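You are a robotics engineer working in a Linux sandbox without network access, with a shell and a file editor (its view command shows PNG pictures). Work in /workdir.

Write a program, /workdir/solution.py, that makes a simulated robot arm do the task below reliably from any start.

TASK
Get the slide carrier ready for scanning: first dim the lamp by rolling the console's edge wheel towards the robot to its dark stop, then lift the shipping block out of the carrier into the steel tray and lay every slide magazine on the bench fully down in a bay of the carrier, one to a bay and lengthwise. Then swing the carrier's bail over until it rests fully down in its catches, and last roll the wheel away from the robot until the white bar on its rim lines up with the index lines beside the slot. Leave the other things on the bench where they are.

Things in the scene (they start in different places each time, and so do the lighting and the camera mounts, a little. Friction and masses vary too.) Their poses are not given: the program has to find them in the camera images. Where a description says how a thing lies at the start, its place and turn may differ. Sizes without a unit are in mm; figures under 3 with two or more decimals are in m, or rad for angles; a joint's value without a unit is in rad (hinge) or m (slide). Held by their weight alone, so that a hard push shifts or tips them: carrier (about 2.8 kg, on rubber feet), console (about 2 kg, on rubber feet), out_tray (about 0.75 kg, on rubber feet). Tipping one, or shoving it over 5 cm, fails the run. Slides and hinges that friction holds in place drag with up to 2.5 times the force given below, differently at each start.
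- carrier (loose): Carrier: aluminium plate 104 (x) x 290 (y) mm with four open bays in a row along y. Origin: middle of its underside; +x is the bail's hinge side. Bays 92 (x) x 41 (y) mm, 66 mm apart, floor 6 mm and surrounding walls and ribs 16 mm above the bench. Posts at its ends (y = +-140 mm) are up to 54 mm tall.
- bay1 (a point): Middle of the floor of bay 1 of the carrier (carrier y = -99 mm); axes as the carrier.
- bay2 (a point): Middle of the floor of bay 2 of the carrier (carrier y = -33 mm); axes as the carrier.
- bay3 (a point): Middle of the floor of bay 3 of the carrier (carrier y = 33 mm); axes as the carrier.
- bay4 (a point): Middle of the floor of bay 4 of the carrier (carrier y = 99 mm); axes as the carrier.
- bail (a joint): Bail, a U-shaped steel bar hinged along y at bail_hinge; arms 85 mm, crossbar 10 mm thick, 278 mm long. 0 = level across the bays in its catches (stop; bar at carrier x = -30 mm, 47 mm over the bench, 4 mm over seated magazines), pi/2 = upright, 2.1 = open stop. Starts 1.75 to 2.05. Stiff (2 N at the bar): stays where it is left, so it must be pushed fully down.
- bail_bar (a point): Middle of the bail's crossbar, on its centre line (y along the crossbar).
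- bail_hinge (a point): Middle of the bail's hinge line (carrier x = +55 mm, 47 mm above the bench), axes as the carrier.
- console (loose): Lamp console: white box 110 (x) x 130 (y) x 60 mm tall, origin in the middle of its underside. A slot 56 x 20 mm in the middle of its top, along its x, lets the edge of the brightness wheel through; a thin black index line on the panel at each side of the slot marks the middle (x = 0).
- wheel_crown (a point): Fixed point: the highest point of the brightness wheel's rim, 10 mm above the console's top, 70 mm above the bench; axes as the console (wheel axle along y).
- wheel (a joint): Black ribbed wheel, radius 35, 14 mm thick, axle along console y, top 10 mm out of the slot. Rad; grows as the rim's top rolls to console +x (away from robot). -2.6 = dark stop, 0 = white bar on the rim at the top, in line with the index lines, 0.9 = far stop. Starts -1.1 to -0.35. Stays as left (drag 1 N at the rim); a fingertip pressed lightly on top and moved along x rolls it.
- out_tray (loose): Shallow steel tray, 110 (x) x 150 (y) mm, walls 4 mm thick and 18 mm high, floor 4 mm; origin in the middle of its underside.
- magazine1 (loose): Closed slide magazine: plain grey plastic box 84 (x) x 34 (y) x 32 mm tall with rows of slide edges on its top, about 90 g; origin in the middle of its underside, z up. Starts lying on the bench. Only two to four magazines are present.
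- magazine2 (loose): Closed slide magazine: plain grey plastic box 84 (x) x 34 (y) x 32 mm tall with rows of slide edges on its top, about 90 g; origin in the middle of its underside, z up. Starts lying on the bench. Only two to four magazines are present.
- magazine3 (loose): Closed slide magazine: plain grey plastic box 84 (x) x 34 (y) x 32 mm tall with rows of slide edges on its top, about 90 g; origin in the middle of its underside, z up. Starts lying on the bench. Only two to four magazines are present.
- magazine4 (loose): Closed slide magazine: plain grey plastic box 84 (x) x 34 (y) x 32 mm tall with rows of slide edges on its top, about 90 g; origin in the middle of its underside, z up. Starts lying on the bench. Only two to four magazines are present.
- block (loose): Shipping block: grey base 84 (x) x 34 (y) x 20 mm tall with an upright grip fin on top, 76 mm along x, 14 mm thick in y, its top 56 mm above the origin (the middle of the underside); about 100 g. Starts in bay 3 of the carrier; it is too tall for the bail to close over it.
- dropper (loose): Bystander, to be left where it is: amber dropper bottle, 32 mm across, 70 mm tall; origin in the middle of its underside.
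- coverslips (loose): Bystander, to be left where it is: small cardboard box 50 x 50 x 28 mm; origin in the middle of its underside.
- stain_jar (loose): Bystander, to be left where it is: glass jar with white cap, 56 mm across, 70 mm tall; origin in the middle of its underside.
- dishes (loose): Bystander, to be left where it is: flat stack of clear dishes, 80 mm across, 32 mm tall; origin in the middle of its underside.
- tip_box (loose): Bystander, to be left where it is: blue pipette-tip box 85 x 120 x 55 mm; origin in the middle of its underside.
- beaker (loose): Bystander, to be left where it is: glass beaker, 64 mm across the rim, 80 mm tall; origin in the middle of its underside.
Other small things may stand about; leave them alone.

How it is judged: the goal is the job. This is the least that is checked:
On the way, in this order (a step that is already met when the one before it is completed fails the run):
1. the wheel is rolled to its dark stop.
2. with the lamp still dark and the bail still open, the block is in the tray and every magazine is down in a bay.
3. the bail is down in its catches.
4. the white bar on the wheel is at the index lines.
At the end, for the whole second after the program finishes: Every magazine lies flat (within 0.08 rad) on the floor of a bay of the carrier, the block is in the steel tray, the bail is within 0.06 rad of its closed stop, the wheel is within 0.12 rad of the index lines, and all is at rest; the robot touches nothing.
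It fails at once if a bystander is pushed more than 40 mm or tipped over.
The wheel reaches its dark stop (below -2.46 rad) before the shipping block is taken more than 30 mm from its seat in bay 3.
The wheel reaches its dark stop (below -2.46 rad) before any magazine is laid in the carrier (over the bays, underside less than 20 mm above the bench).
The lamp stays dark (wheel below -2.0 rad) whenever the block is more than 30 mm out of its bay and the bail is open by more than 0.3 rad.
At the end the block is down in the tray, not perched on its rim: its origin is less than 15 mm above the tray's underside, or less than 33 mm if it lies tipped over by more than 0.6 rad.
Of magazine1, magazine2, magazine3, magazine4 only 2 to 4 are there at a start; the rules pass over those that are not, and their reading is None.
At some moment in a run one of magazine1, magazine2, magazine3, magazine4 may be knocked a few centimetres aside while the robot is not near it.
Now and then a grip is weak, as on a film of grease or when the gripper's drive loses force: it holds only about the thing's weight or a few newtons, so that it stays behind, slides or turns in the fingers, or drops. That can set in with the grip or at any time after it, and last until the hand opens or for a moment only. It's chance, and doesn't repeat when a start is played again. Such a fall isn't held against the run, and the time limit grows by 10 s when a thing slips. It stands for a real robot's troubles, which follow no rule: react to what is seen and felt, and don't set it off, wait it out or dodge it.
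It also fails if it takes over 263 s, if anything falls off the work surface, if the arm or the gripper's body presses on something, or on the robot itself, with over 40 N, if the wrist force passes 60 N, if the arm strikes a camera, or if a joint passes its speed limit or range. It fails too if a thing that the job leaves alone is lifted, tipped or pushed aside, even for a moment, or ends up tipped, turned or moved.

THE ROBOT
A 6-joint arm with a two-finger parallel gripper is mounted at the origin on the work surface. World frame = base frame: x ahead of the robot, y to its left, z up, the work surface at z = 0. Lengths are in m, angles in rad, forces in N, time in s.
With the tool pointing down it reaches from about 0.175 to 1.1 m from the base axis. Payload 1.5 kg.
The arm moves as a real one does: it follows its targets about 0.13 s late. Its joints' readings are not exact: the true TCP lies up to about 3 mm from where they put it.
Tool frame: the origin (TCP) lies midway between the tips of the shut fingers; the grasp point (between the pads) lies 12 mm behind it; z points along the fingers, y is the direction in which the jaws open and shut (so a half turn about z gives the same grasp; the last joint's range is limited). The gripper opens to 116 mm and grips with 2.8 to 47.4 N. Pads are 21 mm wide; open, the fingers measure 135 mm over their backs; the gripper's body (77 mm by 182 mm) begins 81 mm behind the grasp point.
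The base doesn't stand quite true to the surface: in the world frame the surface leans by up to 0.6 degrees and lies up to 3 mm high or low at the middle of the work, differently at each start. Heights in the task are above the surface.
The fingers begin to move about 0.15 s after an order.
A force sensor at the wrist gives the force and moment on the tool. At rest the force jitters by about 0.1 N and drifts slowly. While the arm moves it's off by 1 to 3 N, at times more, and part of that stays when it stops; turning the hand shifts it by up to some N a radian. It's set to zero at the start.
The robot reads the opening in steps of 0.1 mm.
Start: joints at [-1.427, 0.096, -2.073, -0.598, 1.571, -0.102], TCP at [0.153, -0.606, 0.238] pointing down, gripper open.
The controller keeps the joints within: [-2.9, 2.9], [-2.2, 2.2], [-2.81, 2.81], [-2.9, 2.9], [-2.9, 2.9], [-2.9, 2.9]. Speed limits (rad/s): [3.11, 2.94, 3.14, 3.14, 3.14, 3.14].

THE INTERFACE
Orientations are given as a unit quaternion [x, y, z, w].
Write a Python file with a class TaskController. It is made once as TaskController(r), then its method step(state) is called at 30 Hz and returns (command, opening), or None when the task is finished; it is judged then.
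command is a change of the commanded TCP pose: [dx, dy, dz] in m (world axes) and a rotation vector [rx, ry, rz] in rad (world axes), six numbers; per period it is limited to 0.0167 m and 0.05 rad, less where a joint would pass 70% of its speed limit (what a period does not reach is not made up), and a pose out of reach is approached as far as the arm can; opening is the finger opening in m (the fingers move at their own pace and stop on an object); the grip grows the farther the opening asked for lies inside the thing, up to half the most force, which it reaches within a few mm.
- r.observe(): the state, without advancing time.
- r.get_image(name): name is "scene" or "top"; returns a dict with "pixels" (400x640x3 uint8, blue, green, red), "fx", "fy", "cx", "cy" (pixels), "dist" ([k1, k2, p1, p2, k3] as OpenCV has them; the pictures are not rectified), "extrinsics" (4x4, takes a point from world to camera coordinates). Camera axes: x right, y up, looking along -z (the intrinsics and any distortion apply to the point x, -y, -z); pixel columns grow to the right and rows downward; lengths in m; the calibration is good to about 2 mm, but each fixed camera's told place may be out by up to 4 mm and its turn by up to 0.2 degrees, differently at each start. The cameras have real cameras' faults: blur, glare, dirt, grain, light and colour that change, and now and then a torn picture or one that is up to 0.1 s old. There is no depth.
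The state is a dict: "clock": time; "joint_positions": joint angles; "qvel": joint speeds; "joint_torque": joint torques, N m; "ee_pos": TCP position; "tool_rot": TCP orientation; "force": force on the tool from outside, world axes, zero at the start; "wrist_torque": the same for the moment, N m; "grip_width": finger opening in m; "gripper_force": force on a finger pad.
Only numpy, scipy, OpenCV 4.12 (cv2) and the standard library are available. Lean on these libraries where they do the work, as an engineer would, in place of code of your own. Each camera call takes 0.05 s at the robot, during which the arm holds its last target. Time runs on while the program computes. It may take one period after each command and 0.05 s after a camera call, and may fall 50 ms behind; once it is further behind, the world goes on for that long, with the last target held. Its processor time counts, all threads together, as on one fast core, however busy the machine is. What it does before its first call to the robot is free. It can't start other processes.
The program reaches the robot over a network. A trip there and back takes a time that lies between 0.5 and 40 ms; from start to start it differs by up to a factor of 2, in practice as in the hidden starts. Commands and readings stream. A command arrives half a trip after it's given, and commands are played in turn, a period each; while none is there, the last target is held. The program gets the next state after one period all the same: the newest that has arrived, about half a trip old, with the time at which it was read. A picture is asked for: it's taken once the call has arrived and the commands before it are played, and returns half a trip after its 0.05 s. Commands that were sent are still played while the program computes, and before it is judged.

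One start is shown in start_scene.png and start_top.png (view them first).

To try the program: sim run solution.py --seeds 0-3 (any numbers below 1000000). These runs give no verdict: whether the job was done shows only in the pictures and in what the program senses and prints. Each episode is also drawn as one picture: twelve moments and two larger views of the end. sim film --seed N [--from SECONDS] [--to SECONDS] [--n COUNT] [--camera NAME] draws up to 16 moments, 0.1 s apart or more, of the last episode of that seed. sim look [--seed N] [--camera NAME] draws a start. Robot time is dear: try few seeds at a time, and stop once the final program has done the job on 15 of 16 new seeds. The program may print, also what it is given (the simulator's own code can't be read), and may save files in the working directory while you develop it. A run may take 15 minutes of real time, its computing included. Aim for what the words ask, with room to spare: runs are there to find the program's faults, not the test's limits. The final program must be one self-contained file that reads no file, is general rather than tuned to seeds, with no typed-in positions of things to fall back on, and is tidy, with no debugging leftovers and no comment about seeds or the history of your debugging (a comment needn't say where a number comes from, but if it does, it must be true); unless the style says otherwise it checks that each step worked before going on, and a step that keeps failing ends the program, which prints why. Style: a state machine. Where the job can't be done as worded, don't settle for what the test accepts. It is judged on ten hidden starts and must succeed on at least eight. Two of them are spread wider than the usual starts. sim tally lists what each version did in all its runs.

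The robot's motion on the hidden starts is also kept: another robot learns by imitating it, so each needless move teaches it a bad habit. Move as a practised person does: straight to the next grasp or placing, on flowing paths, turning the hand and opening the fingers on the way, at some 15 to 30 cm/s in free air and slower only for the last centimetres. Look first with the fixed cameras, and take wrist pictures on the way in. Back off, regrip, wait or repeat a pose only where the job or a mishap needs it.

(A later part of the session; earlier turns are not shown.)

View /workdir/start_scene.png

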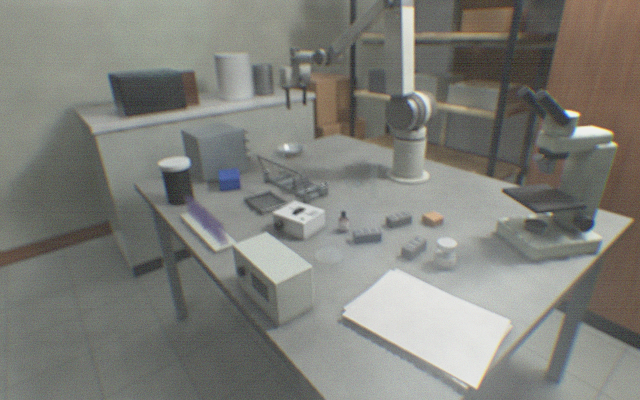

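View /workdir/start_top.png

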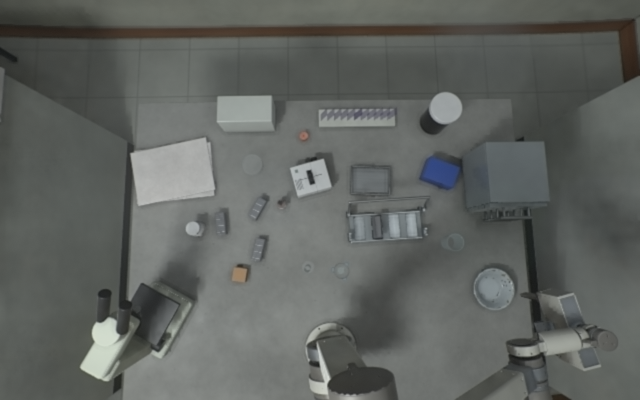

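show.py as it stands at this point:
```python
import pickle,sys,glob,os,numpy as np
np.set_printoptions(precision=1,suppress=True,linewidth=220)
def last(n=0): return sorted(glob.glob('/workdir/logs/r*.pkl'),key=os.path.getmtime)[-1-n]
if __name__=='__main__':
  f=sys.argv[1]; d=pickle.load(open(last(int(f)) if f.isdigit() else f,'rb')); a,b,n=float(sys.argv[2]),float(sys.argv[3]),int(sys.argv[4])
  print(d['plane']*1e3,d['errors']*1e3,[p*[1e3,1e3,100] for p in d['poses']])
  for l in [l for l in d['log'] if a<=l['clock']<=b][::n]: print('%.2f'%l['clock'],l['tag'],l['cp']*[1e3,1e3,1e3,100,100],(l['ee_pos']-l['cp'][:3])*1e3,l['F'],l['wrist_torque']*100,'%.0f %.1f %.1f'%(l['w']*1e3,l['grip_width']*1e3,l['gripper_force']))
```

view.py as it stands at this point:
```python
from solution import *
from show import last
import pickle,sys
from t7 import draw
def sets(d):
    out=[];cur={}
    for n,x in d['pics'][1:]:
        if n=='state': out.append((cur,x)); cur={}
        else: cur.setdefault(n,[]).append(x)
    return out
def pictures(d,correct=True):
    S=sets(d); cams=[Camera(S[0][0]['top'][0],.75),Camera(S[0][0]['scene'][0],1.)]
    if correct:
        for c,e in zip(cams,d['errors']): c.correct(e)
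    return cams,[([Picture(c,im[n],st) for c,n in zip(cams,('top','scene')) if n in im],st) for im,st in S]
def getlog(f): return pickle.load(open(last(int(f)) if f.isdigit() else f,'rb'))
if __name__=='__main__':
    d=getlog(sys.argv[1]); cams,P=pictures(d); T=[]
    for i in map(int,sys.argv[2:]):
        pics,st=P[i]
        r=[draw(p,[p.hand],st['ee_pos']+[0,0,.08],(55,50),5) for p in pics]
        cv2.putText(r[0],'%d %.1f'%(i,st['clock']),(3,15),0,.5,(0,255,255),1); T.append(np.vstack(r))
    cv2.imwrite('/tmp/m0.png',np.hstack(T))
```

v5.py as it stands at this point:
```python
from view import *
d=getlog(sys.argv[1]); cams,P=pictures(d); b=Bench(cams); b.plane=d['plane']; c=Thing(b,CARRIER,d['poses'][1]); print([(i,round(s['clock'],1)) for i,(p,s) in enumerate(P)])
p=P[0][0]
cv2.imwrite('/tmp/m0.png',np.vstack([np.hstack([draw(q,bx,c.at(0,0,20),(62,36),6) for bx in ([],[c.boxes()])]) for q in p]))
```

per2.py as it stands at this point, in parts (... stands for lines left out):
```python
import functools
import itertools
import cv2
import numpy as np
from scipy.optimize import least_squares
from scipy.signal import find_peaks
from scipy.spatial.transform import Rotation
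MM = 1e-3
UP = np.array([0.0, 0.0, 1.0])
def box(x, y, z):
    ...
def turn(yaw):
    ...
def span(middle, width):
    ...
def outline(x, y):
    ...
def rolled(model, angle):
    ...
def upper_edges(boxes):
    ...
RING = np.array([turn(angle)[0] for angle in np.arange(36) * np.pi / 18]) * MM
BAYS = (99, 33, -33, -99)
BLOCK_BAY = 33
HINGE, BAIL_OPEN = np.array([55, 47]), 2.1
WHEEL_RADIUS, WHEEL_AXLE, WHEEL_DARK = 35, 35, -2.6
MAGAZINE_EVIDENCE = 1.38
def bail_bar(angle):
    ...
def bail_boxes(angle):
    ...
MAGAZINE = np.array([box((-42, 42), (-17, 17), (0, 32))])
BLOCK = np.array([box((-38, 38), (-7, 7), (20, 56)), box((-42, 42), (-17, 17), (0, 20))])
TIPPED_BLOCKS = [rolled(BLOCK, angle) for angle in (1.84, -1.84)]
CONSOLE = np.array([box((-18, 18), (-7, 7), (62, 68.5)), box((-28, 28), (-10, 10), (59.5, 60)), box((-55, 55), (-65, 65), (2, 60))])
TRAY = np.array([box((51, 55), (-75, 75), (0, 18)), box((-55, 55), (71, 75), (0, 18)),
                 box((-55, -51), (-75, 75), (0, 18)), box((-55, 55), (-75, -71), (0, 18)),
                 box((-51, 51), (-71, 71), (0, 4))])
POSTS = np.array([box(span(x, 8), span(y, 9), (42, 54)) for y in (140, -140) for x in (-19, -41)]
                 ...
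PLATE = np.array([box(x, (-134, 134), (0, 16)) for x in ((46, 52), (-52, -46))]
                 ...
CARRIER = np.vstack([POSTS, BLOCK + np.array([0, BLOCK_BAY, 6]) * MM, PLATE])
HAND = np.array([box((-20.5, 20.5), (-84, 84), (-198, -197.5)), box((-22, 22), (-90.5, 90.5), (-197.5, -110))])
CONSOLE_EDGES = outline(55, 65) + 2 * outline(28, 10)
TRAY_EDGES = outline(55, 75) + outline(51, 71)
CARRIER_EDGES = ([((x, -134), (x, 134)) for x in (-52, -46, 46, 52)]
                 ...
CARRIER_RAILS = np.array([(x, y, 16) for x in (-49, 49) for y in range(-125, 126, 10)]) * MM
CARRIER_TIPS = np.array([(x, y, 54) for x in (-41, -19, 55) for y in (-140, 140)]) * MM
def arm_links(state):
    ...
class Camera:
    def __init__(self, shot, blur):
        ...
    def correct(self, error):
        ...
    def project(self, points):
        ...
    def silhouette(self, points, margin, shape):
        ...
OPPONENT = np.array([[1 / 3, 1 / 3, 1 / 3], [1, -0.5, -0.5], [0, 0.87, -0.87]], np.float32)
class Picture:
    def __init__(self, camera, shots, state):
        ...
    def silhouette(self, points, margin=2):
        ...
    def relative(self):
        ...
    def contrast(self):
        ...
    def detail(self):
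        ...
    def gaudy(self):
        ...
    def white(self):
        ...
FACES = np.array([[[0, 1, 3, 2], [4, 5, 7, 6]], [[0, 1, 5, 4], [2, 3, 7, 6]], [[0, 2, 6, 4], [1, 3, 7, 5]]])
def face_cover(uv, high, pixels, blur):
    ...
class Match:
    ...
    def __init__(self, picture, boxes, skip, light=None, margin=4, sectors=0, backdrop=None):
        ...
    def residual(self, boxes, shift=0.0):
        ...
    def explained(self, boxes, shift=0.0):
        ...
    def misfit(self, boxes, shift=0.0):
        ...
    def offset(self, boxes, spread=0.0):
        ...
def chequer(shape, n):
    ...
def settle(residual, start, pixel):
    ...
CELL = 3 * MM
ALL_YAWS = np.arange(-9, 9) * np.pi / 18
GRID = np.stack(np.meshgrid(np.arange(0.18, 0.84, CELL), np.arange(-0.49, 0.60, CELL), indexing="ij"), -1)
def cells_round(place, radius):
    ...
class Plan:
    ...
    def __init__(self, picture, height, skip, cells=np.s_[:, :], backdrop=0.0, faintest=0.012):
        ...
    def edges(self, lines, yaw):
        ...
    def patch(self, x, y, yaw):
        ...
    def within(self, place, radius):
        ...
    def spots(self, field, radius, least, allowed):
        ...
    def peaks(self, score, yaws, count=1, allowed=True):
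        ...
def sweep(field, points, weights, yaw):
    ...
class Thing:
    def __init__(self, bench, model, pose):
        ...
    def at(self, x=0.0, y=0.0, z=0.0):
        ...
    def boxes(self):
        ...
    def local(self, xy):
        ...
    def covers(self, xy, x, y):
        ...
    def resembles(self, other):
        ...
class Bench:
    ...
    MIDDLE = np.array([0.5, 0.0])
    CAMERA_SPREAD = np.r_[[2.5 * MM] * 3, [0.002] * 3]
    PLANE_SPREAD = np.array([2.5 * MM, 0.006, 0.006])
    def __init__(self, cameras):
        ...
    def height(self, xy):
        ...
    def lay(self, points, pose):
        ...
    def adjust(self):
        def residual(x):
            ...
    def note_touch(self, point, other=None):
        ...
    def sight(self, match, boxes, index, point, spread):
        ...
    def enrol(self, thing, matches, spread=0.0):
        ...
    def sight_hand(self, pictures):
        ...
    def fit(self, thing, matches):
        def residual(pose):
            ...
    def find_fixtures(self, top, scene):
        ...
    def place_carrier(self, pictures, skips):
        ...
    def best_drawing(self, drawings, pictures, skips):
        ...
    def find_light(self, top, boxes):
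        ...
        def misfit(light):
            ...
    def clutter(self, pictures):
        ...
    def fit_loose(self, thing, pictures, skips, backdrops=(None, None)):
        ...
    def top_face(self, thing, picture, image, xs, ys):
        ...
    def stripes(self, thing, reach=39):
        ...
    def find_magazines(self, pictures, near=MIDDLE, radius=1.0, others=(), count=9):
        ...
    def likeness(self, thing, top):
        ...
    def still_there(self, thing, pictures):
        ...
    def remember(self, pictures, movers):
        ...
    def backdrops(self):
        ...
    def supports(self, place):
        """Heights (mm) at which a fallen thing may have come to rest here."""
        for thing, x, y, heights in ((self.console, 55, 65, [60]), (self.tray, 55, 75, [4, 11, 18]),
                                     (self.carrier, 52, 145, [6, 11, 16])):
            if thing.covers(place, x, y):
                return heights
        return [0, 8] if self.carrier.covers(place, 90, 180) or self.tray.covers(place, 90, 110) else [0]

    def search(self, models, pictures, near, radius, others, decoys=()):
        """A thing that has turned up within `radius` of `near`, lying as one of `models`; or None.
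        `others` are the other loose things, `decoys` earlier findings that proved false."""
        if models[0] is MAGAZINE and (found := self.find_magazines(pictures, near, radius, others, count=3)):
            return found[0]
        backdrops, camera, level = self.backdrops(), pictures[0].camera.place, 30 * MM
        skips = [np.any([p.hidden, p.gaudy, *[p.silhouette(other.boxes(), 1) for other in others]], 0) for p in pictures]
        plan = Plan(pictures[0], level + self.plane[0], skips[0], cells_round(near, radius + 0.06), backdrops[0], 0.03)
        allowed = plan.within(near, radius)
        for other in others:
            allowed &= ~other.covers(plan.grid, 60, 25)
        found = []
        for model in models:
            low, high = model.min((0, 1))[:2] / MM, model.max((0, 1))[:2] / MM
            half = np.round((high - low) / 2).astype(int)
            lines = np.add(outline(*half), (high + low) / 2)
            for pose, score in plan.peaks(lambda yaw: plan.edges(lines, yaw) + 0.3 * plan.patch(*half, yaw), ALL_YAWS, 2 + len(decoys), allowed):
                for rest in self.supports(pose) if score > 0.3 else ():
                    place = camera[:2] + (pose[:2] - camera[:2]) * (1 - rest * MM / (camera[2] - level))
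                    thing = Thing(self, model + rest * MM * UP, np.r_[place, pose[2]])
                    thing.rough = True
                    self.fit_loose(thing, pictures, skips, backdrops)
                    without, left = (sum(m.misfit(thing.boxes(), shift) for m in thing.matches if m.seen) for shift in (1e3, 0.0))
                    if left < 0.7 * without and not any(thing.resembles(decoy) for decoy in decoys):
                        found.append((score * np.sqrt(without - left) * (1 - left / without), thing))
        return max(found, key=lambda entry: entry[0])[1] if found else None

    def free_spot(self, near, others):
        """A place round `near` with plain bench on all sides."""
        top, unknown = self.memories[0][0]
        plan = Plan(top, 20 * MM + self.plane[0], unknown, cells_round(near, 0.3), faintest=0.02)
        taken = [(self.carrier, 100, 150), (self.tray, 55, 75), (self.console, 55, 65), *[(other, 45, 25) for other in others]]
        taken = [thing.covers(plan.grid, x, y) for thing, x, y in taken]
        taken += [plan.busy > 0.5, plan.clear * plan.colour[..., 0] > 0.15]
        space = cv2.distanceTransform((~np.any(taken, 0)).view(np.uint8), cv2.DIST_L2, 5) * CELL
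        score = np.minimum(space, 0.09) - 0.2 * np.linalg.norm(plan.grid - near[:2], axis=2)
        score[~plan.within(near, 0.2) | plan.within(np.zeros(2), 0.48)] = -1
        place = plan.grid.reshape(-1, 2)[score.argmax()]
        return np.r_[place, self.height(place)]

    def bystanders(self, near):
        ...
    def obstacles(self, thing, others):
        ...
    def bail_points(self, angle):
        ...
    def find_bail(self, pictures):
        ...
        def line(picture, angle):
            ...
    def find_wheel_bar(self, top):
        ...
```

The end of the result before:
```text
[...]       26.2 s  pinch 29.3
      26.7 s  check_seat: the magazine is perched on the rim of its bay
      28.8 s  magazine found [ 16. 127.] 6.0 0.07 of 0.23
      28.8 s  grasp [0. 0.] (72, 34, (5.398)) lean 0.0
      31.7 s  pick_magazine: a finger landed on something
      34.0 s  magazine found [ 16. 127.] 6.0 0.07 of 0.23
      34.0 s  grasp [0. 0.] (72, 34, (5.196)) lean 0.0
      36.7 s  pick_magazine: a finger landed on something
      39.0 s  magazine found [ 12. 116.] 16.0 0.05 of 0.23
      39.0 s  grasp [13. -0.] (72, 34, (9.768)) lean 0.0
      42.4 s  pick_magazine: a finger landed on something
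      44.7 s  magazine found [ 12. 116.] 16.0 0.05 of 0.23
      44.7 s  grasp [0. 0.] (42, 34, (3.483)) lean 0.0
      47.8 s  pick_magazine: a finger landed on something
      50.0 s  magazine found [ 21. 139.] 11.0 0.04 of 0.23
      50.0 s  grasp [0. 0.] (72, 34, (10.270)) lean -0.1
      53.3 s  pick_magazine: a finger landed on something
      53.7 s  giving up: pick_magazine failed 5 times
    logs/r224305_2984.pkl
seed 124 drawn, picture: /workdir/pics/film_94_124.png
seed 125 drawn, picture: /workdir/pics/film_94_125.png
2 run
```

```bash
cd /workdir && export OMP_NUM_THREADS=1 OPENBLAS_NUM_THREADS=1; python3 show.py logs/r224305_2984.pkl 24.0 26.3 2 | sed 's/place_magazine\///g' | cut -c 1-260; cat > v7.py <<'E'
from view import *
T=[]
for a in sys.argv[1:]:
  f,idx,y=a.split(':'); d=getlog(f); cams,P=pictures(d); b=Bench(cams); b.plane=d['plane']; c=Thing(b,CARRIER,d['poses'][1]); print([(i,round(s['clock'],1)) for i,(p,s) in enumerate(P)])
  T.append(np.hstack([np.vstack([draw(p,[],c.at(0,int(y),20),(30,22),6) for p in P[int(i)][0]]) for i in idx.split(',')]))
cv2.imwrite('/tmp/m0.png',np.vstack(T))
E
python3 v7.py logs/r224305_2984.pkl:0,3,4,5:90 logs/r224358_2983.pkl:0,8,12,9:33
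```

View /tmp/m0.png

```text
[-3.2  6.9 -0.9] [[ 1.9  0.5 -2.5  0.2  1.9  0.9]
 [ 2.1  2.  -2.8 -2.3 -0.7 -0.8]] [array([679.5,  44.3,   6.3]), array([ 488.6, -270.6,   -7.9]), array([ 659.6, -168.2,  -12.9]), array([413.5, 260.9,  -2. ]), array([572.7, 296.4,  15.2]), array([375.9, 352. ,  13. ]), array([463.1, 112.1,   8. ])]
24.02 lower/travel [ 485.4 -171.    27.3   -7.9    0. ] [ 0.  -0.5  3.3] [ 0.   0.2 -0. ] [ 2.1 -0.2 -0.4] 25 33.9 23.7
24.08 lower/travel [ 485.4 -171.    26.3   -7.9    0. ] [-0.  -0.5  3.2] [-0.1  0.  -0.1] [ 1.2  0.2 -0.3] 25 33.9 23.7
24.15 lower/travel [ 485.4 -171.    25.3   -7.9    0. ] [-0.1 -0.4  3.2] [0.3 0.  0.1] [ 1.6  0.9 -0. ] 25 33.9 23.7
24.22 lower/travel [ 485.4 -171.    24.3   -7.9    0. ] [-0.1 -0.4  3.1] [ 0.2 -0.2  0.5] [ 0.4 -0.7  0.6] 25 33.9 23.7
24.28 lower/travel [ 485.4 -171.    23.3   -7.9    0. ] [-0.  -0.5  3.2] [0.1 0.  0.4] [ 0.7 -0.8  0.2] 25 33.9 23.7
24.35 lower/travel [ 485.4 -171.    22.3   -7.9    0. ] [ 0.3 -0.6  3.3] [ 0.2 -0.   0.3] [ 4.1 -1.7 -0.8] 25 33.9 23.7
24.42 lower/travel [ 485.4 -171.    21.3   -7.9    0. ] [ 0.6 -0.8  3.5] [-0.5  0.6  3. ] [12.   9.5 -0.1] 25 33.9 23.7
24.48 lower/travel [ 485.4 -171.    20.3   -7.9    0. ] [ 0.9 -0.9  3.7] [-0.3  0.5  3.6] [12.9  3.7 -0.5] 25 33.9 23.7
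24.55 lower/travel [ 485.4 -171.    19.3   -7.9    0. ] [ 0.9 -0.9  3.8] [-0.2  0.2  3.6] [ 6.1 -1.8 -0.7] 25 33.9 23.7
24.62 lower/travel [ 485.4 -171.    18.3   -7.9    0. ] [ 0.8 -0.8  3.7] [ 0.1 -0.5  3.7] [-3.3 -2.2 -0. ] 25 33.9 23.7
24.68 lower/travel/ease_off/wait [ 485.4 -171.    22.5   -7.9    0. ] [ 0.7 -0.8 -1.5] [ 0.3 -0.9  3.6] [-17.5  -1.6   0.1] 25 33.9 23.7
24.75 lower/travel/ease_off/wait [ 485.4 -171.    22.5   -7.9    0. ] [ 0.5 -0.7 -2.6] [ 0.5 -0.8  3.1] [-15.5  -9.5   0.6] 25 33.9 23.7
24.82 release/wait [ 485.4 -171.    19.9   -7.9    0. ] [ 0.5 -0.7  0.1] [-0.3  0.1 -0.3] [4.2 0.7 0.6] 54 33.9 23.7
24.88 release/wait [ 485.4 -171.    19.9   -7.9    0. ] [ 0.5 -0.7  0.4] [ 0.1 -0.1 -0. ] [ 1.  -1.1 -0.2] 54 33.9 23.7
24.95 release/wait [ 485.4 -171.    19.9   -7.9    0. ] [ 0.5 -0.7  0.4] [-0.2  0.   0.8] [ 2.1  0.8 -0.1] 54 34.3 0.0
25.02 release/fingers_still [ 485.4 -171.    19.9   -7.9    0. ] [ 0.5 -0.7  0.4] [0. 0. 1.] [ 0.2 -0.5  1.5] 54 40.0 0.0
25.08 release/fingers_still [ 485.4 -171.    19.9   -7.9    0. ] [ 0.5 -0.7  0.4] [-0.  -0.1  1. ] [ 2.1 -0.6  0.8] 54 48.1 0.0
25.15 release/fingers_still [ 485.4 -171.    19.9   -7.9    0. ] [ 0.5 -0.7  0.5] [-0.2 -0.1  0.8] [-0.6 -0.7 -1. ] 54 52.5 0.0
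25.22 release/fingers_still [ 485.4 -171.    19.9   -7.9    0. ] [ 0.5 -0.7  0.4] [-0.   0.   0.9] [ 2.1 -0.5 -0.6] 54 53.7 0.0
25.28 check_seat/travel [ 486.4 -171.1   21.6   -7.9    0. ] [-0.6 -0.6 -1.3] [-0.  -0.2  0.9] [ 1.4 -0.8 -1.1] 54 53.9 0.0
25.35 check_seat/travel [ 488.7 -171.3   25.3   -7.9    0. ] [-3.2 -0.3 -5.1] [ 0.6 -1.1  0.2] [-19.8 -14.5  -1.8] 54 53.9 0.5
25.42 check_seat/travel [ 490.7 -171.4   28.5   -7.9    0. ] [-5.7  0.  -7.9] [ 0.4 -3.  -2.6] [-78.9 -15.8  -2.5] 54 53.9 1.7
25.48 check_seat/travel [ 492.4 -171.6   31.3   -7.9    0. ] [-7.2  0.2 -8.7] [-1.  -0.9 -1. ] [-36.1  13.3   2. ] 54 53.9 0.8
25.55 check_seat/travel [ 493.8 -171.7   33.7   -7.9    0. ] [-6.4 -0.8 -7.2] [-0.1  0.3  0.6] [ 2.2 -0.1  0.3] 54 53.9 0.0
25.62 check_seat/travel [ 495.1 -171.8   35.7   -7.9    0. ] [-4.8 -2.1 -5. ] [ 0.3 -0.   0.6] [ 0.3 -2.1  0.5] 54 53.9 0.0
25.68 check_seat/travel [ 496.1 -171.9   37.4   -7.9    0. ] [-3.4 -2.9 -3.3] [-0.  -0.4  0.6] [ 0.3 -0.8  1.1] 54 53.9 0.0
25.75 check_seat/wait [ 496.5 -171.9   37.9   -7.9    0. ] [-2.  -2.8 -1.4] [-0.2  0.3  0.6] [ 1.5 -1.1  0.5] 26 53.9 0.0
25.82 check_seat/wait [ 496.5 -171.9   37.9   -7.9    0. ] [-0.9 -2.3  0.2] [0.1 0.2 0.6] [ 1.2 -1.4  0.3] 26 53.9 0.0
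25.88 check_seat/wait [ 496.5 -171.9   37.9   -7.9    0. ] [-0.1 -1.8  1.1] [-0.1  0.4  0.5] [ 1.1 -1.6  0.1] 26 53.9 0.0
25.95 check_seat/wait [ 496.5 -171.9   37.9   -7.9    0. ] [ 0.1 -1.3  1.2] [-0.2  0.2  0.3] [ 0.2 -1.1 -0.5] 26 51.2 0.0
26.02 check_seat/wait [ 496.5 -171.9   37.9   -7.9    0. ] [ 0.1 -0.9  1.1] [-0.4  0.5  0.3] [ 2.2 -1.1  0. ] 26 43.9 0.0
26.08 check_seat/fingers_still [ 496.5 -171.9   37.9   -7.9    0. ] [ 0.2 -0.8  1.1] [-0.3  0.1  0.3] [ 0.9 -1.  -0.3] 26 35.6 0.0
26.15 check_seat/fingers_still [ 496.5 -171.9   37.9   -7.9    0. ] [ 0.4 -0.7  1.3] [-1.7  0.6 11.1] [25.5 31.2 -1.1] 26 29.9 23.5
26.22 check_seat/release/wait [ 496.5 -171.9   37.9   -7.9    0. ] [ 0.8 -0.8  1.5] [-1.   0.6  6.8] [23.  22.8  0.8] 54 29.3 21.8
26.28 check_seat/release/wait [ 496.5 -171.9   37.9   -7.9    0. ] [ 0.8 -0.9  1.5] [-1.2  0.5  6.7] [21.5 26.7  1.5] 54 29.2 21.6
[(0, 0.2), (1, 13.1), (2, 16.9), (3, 21.2), (4, 29.0), (5, 34.2), (6, 39.2), (7, 44.9), (8, 50.2)]
[(0, 0.2), (1, 13.8), (2, 17.7), (3, 22.5), (4, 28.1), (5, 32.2), (6, 34.6), (7, 37.7), (8, 49.6), (9, 53.0), (10, 59.7), (11, 62.8), (12, 71.0), (13, 74.3), (14, 80.9), (15, 84.0), (16, 101.4)]
```

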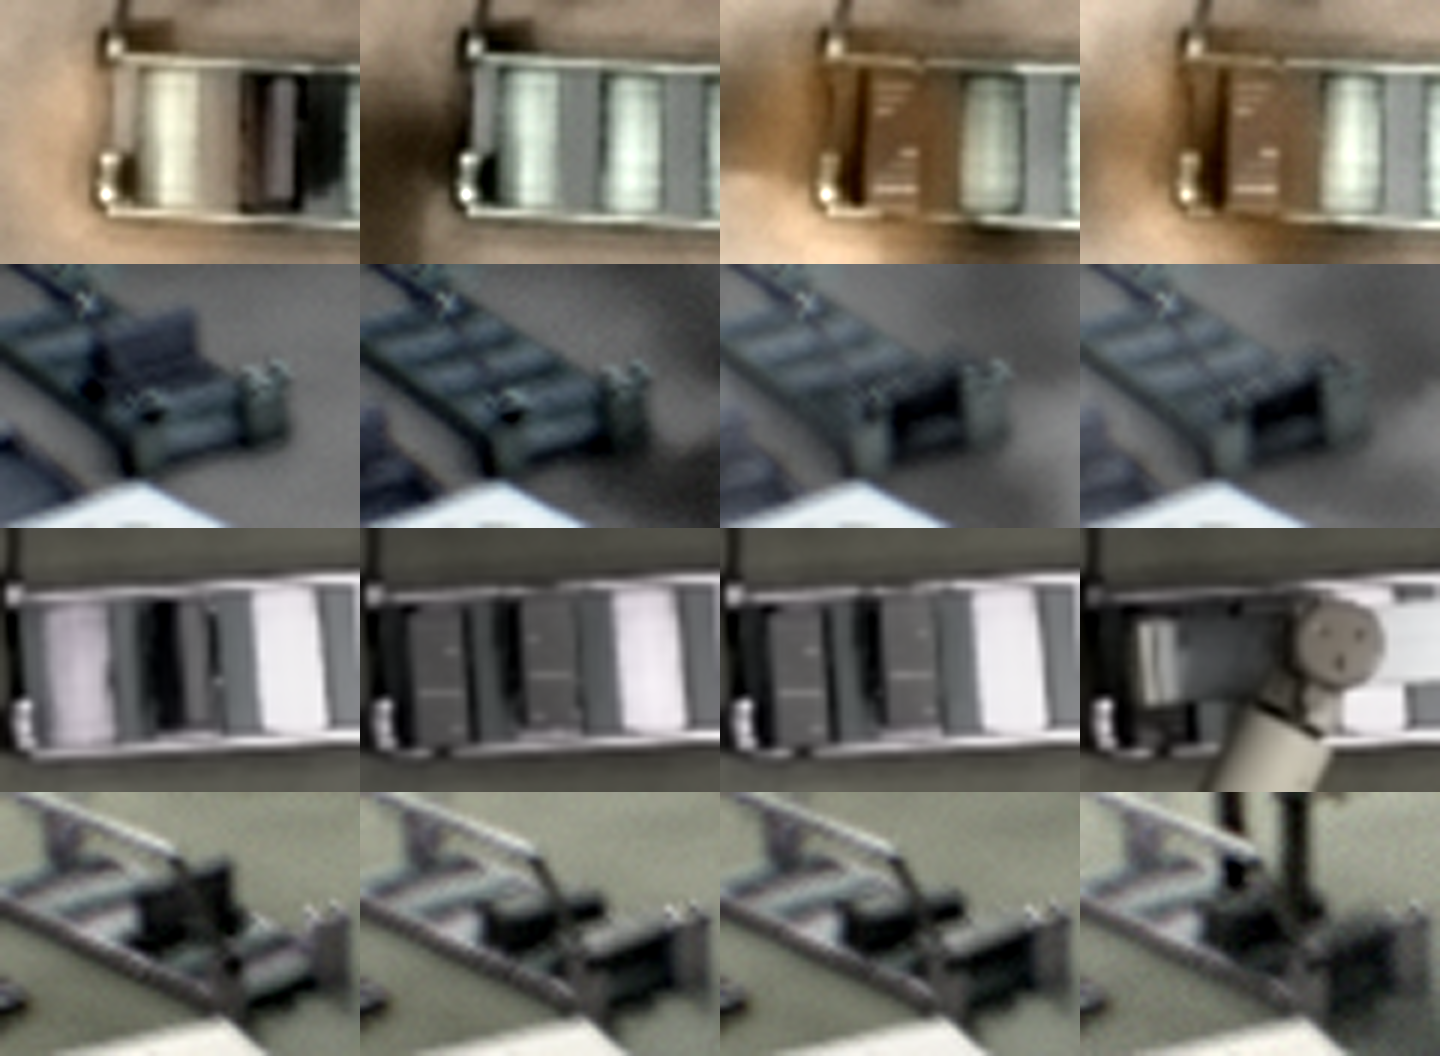

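```bash
cd /workdir && cat cases.py t22.py; sed -n 1,40p t19.py; cat collect.py | tail -50; ls logs
```

```text
from view import *
FILES=['logs/r222501_19993.pkl','logs/r222479_19996.pkl','logs/r222468_19998.pkl','logs/r222530_24541.pkl','logs/r222533_25358.pkl']
def cases(files=FILES):
  for f in files:
    d=getlog(f); cams,P=pictures(d); T=[None]*3
    for c in d['cases']:
        b=Bench(cams); b.plane=d['plane']; b.light=d['light']
        b.console,b.carrier,b.tray=[Thing(b,m,p) for m,p in zip([CONSOLE,CARRIER,TRAY],d['poses'])]
        b.memories=[list(zip(P[i][0],u)) for i,u in c['mem']]
        yield b,c,P[c['idx']][0],[Thing(b,*o) for o in c['others']]
if __name__=='__main__':
    T=[]
    for i,(b,c,pics,oth) in enumerate(cases()):
        r=np.vstack([draw(p,[],np.r_[c['near'][:2],.02],(40,30),4) for p in pics]); cv2.putText(r,'%d %s'%(i,c['kind']),(3,15),0,.5,(0,255,255),1); T.append(r)
    T+=[0*T[0]]*(-len(T)%6)
    cv2.imwrite('/tmp/m0.png',np.vstack([np.hstack(T[i:i+6]) for i in range(0,len(T),6)]))
from cases import *
import solution
C=[x for x in cases() if x[1]['kind']=='b']
for f,idx in (('logs/r222362_11860.pkl',(4,)),('logs/r222367_11858.pkl',(4,)),('logs/r222939_1333.pkl',(2,)),('logs/r223250_7911.pkl',(2,4))):
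    d=getlog(f); cams,P=pictures(d)
    for i in idx:
        b=Bench(cams); b.plane=d['plane']; b.light=d['light']
        T=[Thing(b,m,p) for m,p in zip([CONSOLE,CARRIER,TRAY]+[MAGAZINE]*4,d['poses'])]; b.console,b.carrier,b.tray=T[:3]; b.remember(P[0][0],T[3:])
        C.append((b,dict(kind='b',near=b.carrier.at(40,53)),P[i][0],T[3:]))
ims=[]
for b,c,pics,oth in C:
    L=[]; f0=b.fit_loose
    def fl(t,*a): f0(t,*a); L.append(t)
    b.fit_loose=fl
    r=b.search([BLOCK,*TIPPED_BLOCKS],pics,c['near'],.17,oth); rows=[]
    for t in L:
        w,l=[np.array([m.misfit(t.boxes(),s) if m.seen else 1e-9 for m in t.matches]) for s in (1e3,0.)]
        rows.append(((w-l).sum(),'%s%s %s g%s sh%s sc%.2f'%('*' if t is r else ' ','U' if np.ptp(t.model[...,2])>.05 else 'T',np.r_[b.carrier.local(t.pose),t.pose[2]*100,t.rest].round().astype(int).tolist(),(w-l).round().tolist(),(1-l/w).round(2).tolist(),t.score)))
    rows.sort(reverse=True); print('\n'.join([x[1] for x in rows if 'U' in x[1]][:2]+[x[1] for x in rows if 'T' in x[1]][:2]+[x[1] for x in rows if '*' in x[1]])); print()
from cases import *
import time
from multiprocessing import Pool
C=list(cases())
for f in ('logs/r222362_11860.pkl','logs/r222367_11858.pkl'):
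    d=getlog(f); cams,P=pictures(d)
    for i in (4,5):
        b=Bench(cams); b.plane=d['plane']; b.light=d['light']
        T=[Thing(b,m,p) for m,p in zip([CONSOLE,CARRIER,TRAY]+[MAGAZINE]*4,d['poses'])]; b.console,b.carrier,b.tray=T[:3]; b.remember(P[0][0],T[3:])
        C.append((b,dict(kind='b',near=b.carrier.at(0,33)),P[i][0],T[3:]))
def one(i):
    b,c,pics,oth=C[i]; b.dbg=[]; t0=time.process_time()
    r=b.search([BLOCK,*TIPPED_BLOCKS] if c['kind']=='b' else [MAGAZINE],pics,c['near'],.17,oth); t=time.process_time()-t0
    txt='%d %s %.1fs '%(i,c['kind'],t)+' '.join('%.2f'%e for e in b.seen_evidence)+' | '+' '.join('%.1f/%.2f/%.2f@%d'%(x[0],x[1],x[2].score,round(x[2].rest)) for x in sorted(b.dbg,key=lambda x:-x[0])[:7])
    if r: txt+=' => %s d=%.0f'%(b.carrier.local(r.pose).round(),np.linalg.norm(r.pose[:2]-c['near'][:2])*1e3)+(' str %.2f'%b.stripes(r,pics[0]) if c['kind']=='m' else '')
    im=np.vstack([draw(p,[r.boxes()] if r else [],r.at(z=20) if r else np.r_[c['near'][:2],.02],(40,29),4) for p in pics]); cv2.putText(im,'%d %s'%(i,c['kind']),(3,15),0,.5,(0,255,255),1)
    return txt,im
with Pool(4) as p: Q=p.map(one,range(len(C)))
for q in Q: print(q[0])
T=[q[1] for q in Q]; T+=[0*T[0]]*(-len(T)%6)
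cv2.imwrite('/tmp/m0.png',np.vstack([np.hstack(T[i:i+6]) for i in range(0,len(T),6)]))

import random
_Dev=TaskController
class TaskController(_Dev):
    def __init__(self,r):
        super().__init__(r); self.cases=[]; self.rng=random.Random()
        R=self.rng
        FAULTS[:]=[('place_block',R.choice(['gone>15','gone>50','gone>100','z>120','gone>60 and z<130']))]+[('place_magazine',c) for c in R.sample(['cy<170','cy<140','cy<115 and z<80','cy<115 and z<45','gone>40','cy<230','z>70'],4)]
    def look(self,*a,**k):
        p=super().look(*a,**k); self.n=getattr(self,'n',-1)+1
        for x in p: x.idx=self.n
        return p
    def view(self,kind,thing):
        hand,b,near=self.hand,self.bench,self.lost_at
        bearing=np.arctan2(near[1],near[0]); v=np.clip(bearing+.55*(1 if bearing<.1 else -1),-.8,.75)
        v=np.r_[.48*turn(v)[:,0],hand.pose[3],0]
        yield from hand.travel(self.route(self.above(v,HIGH_FLIGHT)))
        yield from hand.wait(.2)
        p=self.look(frames=2)
        self.cases.append(dict(kind=kind,idx=self.n,near=near,thing=(thing.model,thing.pose),others=[(o.model,o.pose) for o in self.others(thing) if o.pose[0]<5],mem=[(m[0][0].idx,[u for _,u in m]) for m in b.memories]))
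        b.touches_cases=self.cases
        b.remember(p,self.magazines[1:] if kind=='m' else self.magazines)
    def find_block(self):
        yield from self.view('b',self.block); self.block=Thing(self.bench,BLOCK,[9,9,0]); return self.pick_magazine
    def find_magazine(self):
        yield from self.view('m',self.magazines[0]); self.magazines.pop(0); self.failures.clear()
        if len(self.free_bays)>1: self.free_bays.pop(0)
        return self.pick_magazine if self.magazines else None
    def swing_bail(self):
        yield
car.pkl
coarse.pkl
f.pkl
p2.pkl
p3.pkl
poses.pkl
r220628_27605.pkl
r220778_29067.pkl
r220803_29070.pkl
r220806_29066.pkl
r221265_1397.pkl
r221284_1400.pkl
r221288_1398.pkl
r221997_6590.pkl
r222008_6592.pkl
r222020_6593.pkl
r222362_11860.pkl
r222367_11858.pkl
r222468_19998.pkl
r222479_19996.pkl
r222501_19993.pkl
r222530_24541.pkl
r222533_25358.pkl
r222939_1333.pkl
r222990_3444.pkl
r223161_5358.pkl
r223250_7911.pkl
r223684_10558.pkl
r223699_10559.pkl
r223702_10560.pkl
r223705_10561.pkl
r223910_19473.pkl
r223917_19470.pkl
r223921_19471.pkl
r223924_19472.pkl
r224032_27180.pkl
r224037_27181.pkl
r224038_27176.pkl
r224066_27178.pkl
r224305_2984.pkl
r224358_2983.pkl
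t1.pkl
```

```bash
cd /workdir && export OMP_NUM_THREADS=1 OPENBLAS_NUM_THREADS=1; python3 - <<'E'
s=open('per2.py').read()
a=s.index("    def search(self"); b=s.index("    def free_spot")
print(s[a:b])
E
cat > t24.py <<'E'
from cases import *
import time
def allcases():
  C=[x for x in cases() if x[1]['kind']=='m']
  for f,idx,pick,bay,seated in (('logs/r224305_2984.pkl',(4,5),3,99,()),('logs/r224358_2983.pkl',(8,12),7,33,(99,)),('logs/r224066_27178.pkl',(6,8),5,33,(99,))):
    d=getlog(f); cams,P=pictures(d)
    for i in idx:
        b=Bench(cams); b.plane=d['plane']; b.light=d['light']
        T=[Thing(b,m,p) for m,p in zip([CONSOLE,CARRIER,TRAY]+[MAGAZINE]*4,d['poses'])]; b.console,b.carrier,b.tray=T[:3]
        T=[t for t in T[3:] if not b.carrier.covers(t.pose,60,150)]
        b.remember(P[0][0],T); b.remember(P[pick][0],T)
        oth=T+[Thing(b,BLOCK+4*MM*UP,b.tray.pose)]+[Thing(b,MAGAZINE+6*MM*UP,np.r_[b.carrier.at(0,y)[:2],b.carrier.pose[2]]) for y in seated]
        C.append((b,dict(kind='m',near=b.carrier.at(0,bay)),P[i][0],oth))
  return C
if __name__=='__main__':
  T=[]
  for i,(b,c,pics,oth) in enumerate(allcases()):
    t0=time.process_time(); r=b.search([MAGAZINE],pics,c['near'],.17,oth); t=time.process_time()-t0
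    print(i,'%.1fs'%t,r and (b.carrier.local(r.pose).round(),round(r.pose[2]-b.carrier.pose[2],2),r.rest,r.rough,round(b.stripes(r,33),2)))
    im=np.vstack([draw(p,[r.boxes()] if r else [],r.at(z=20) if r else np.r_[c['near'][:2],.02],(30,24),4) for p in pics]); cv2.putText(im,'%d'%(i),(3,15),0,.5,(0,255,255),1); T.append(im)
  T+=[0*T[0]]*(-len(T)%7)
  cv2.imwrite('/tmp/m0.png',np.vstack([np.hstack(T[i:i+7]) for i in range(0,len(T),7)]))
E
python3 t24.py
```

View /tmp/m0.png

```text
    def search(self, models, pictures, near, radius, others, decoys=()):
        """A thing that has turned up within `radius` of `near`, lying as one of `models`; or None.
        `others` are the other loose things, `decoys` earlier findings that proved false."""
        if models[0] is MAGAZINE and (found := self.find_magazines(pictures, near, radius, others, count=3)):
            return found[0]
        backdrops, camera, level = self.backdrops(), pictures[0].camera.place, 30 * MM
        skips = [np.any([p.hidden, p.gaudy, *[p.silhouette(other.boxes(), 1) for other in others]], 0) for p in pictures]
        plan = Plan(pictures[0], level + self.plane[0], skips[0], cells_round(near, radius + 0.06), backdrops[0], 0.03)
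        allowed = plan.within(near, radius)
        for other in others:
            allowed &= ~other.covers(plan.grid, 60, 25)
        found = []
        for model in models:
            low, high = model.min((0, 1))[:2] / MM, model.max((0, 1))[:2] / MM
            half = np.round((high - low) / 2).astype(int)
            lines = np.add(outline(*half), (high + low) / 2)
            for pose, score in plan.peaks(lambda yaw: plan.edges(lines, yaw) + 0.3 * plan.patch(*half, yaw), ALL_YAWS, 2 + len(decoys), allowed):
                for rest in self.supports(pose) if score > 0.3 else ():
                    place = camera[:2] + (pose[:2] - camera[:2]) * (1 - rest * MM / (camera[2] - level))
                    thing = Thing(self, model + rest * MM * UP, np.r_[place, pose[2]])
                    thing.rough = True
                    self.fit_loose(thing, pictures, skips, backdrops)
                    without, left = (sum(m.misfit(thing.boxes(), shift) for m in thing.matches if m.seen) for shift in (1e3, 0.0))
                    if left < 0.7 * without and not any(thing.resembles(decoy) for decoy in decoys):
                        found.append((score * np.sqrt(without - left) * (1 - left / without), thing))
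        return max(found, key=lambda entry: entry[0])[1] if found else None


0 0.4s (array([  1., 102.]), np.float64(-0.0), np.float64(11.0), True, np.float32(0.37))
1 0.4s (array([17., 38.]), np.float64(-0.2), np.float64(16.0), True, np.float32(0.28))
2 0.2s (array([ 34., 422.]), np.float64(0.41), np.float64(0.0), False, np.float32(0.29))
3 0.3s (array([-88.,  26.]), np.float64(-0.37), np.float64(0.0), True, np.float32(0.19))
4 0.1s (array([-12., 344.]), np.float64(0.43), np.float64(0.0), False, np.float32(0.34))
5 0.4s (array([ 1., 35.]), np.float64(0.03), np.float64(6.0), True, np.float32(0.64))
6 0.3s (array([ -5., 101.]), np.float64(0.01), np.float64(6.0), True, np.float32(0.05))
7 0.4s (array([-1., 97.]), np.float64(-0.06), np.float64(6.0), True, np.float32(0.35))
8 0.1s (array([ 91., 435.]), np.float64(0.33), np.float64(0.0), False, np.float32(-0.03))
9 0.4s (array([-2., 94.]), np.float64(0.22), np.float64(16.0), True, np.float32(-0.1))
10 0.1s (array([140., 530.]), np.float64(-0.63), np.float64(0.0), False, np.float32(-0.02))
11 0.2s (array([ 40., 536.]), np.float64(-1.53), np.float64(0.0), False, np.float32(0.37))
12 0.4s (array([ -0., 101.]), np.float64(0.01), np.float64(6.0), True, np.float32(0.24))
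13 0.3s (array([ 23., 519.]), np.float64(0.16), np.float64(0.0), True, np.float32(-0.02))
14 0.2s (array([ 54., 559.]), np.float64(0.19), np.float64(0.0), False, np.float32(0.37))
15 0.4s (array([ 16., 127.]), np.float64(0.37), np.float64(6.0), True, np.float32(0.07))
16 0.3s (array([ 15., 133.]), np.float64(0.28), np.float64(6.0), True, np.float32(-0.05))
17 0.4s (array([ 1., 34.]), np.float64(0.02), np.float64(11.0), True, np.float32(0.22))
18 0.4s (array([ 1., 34.]), np.float64(0.04), np.float64(11.0), True, np.float32(0.22))
19 0.4s (array([-5., 37.]), np.float64(0.02), np.float64(11.0), True, np.float32(0.53))
20 0.3s (array([-1., 36.]), np.float64(0.03), np.float64(6.0), True, np.float32(0.34))
```

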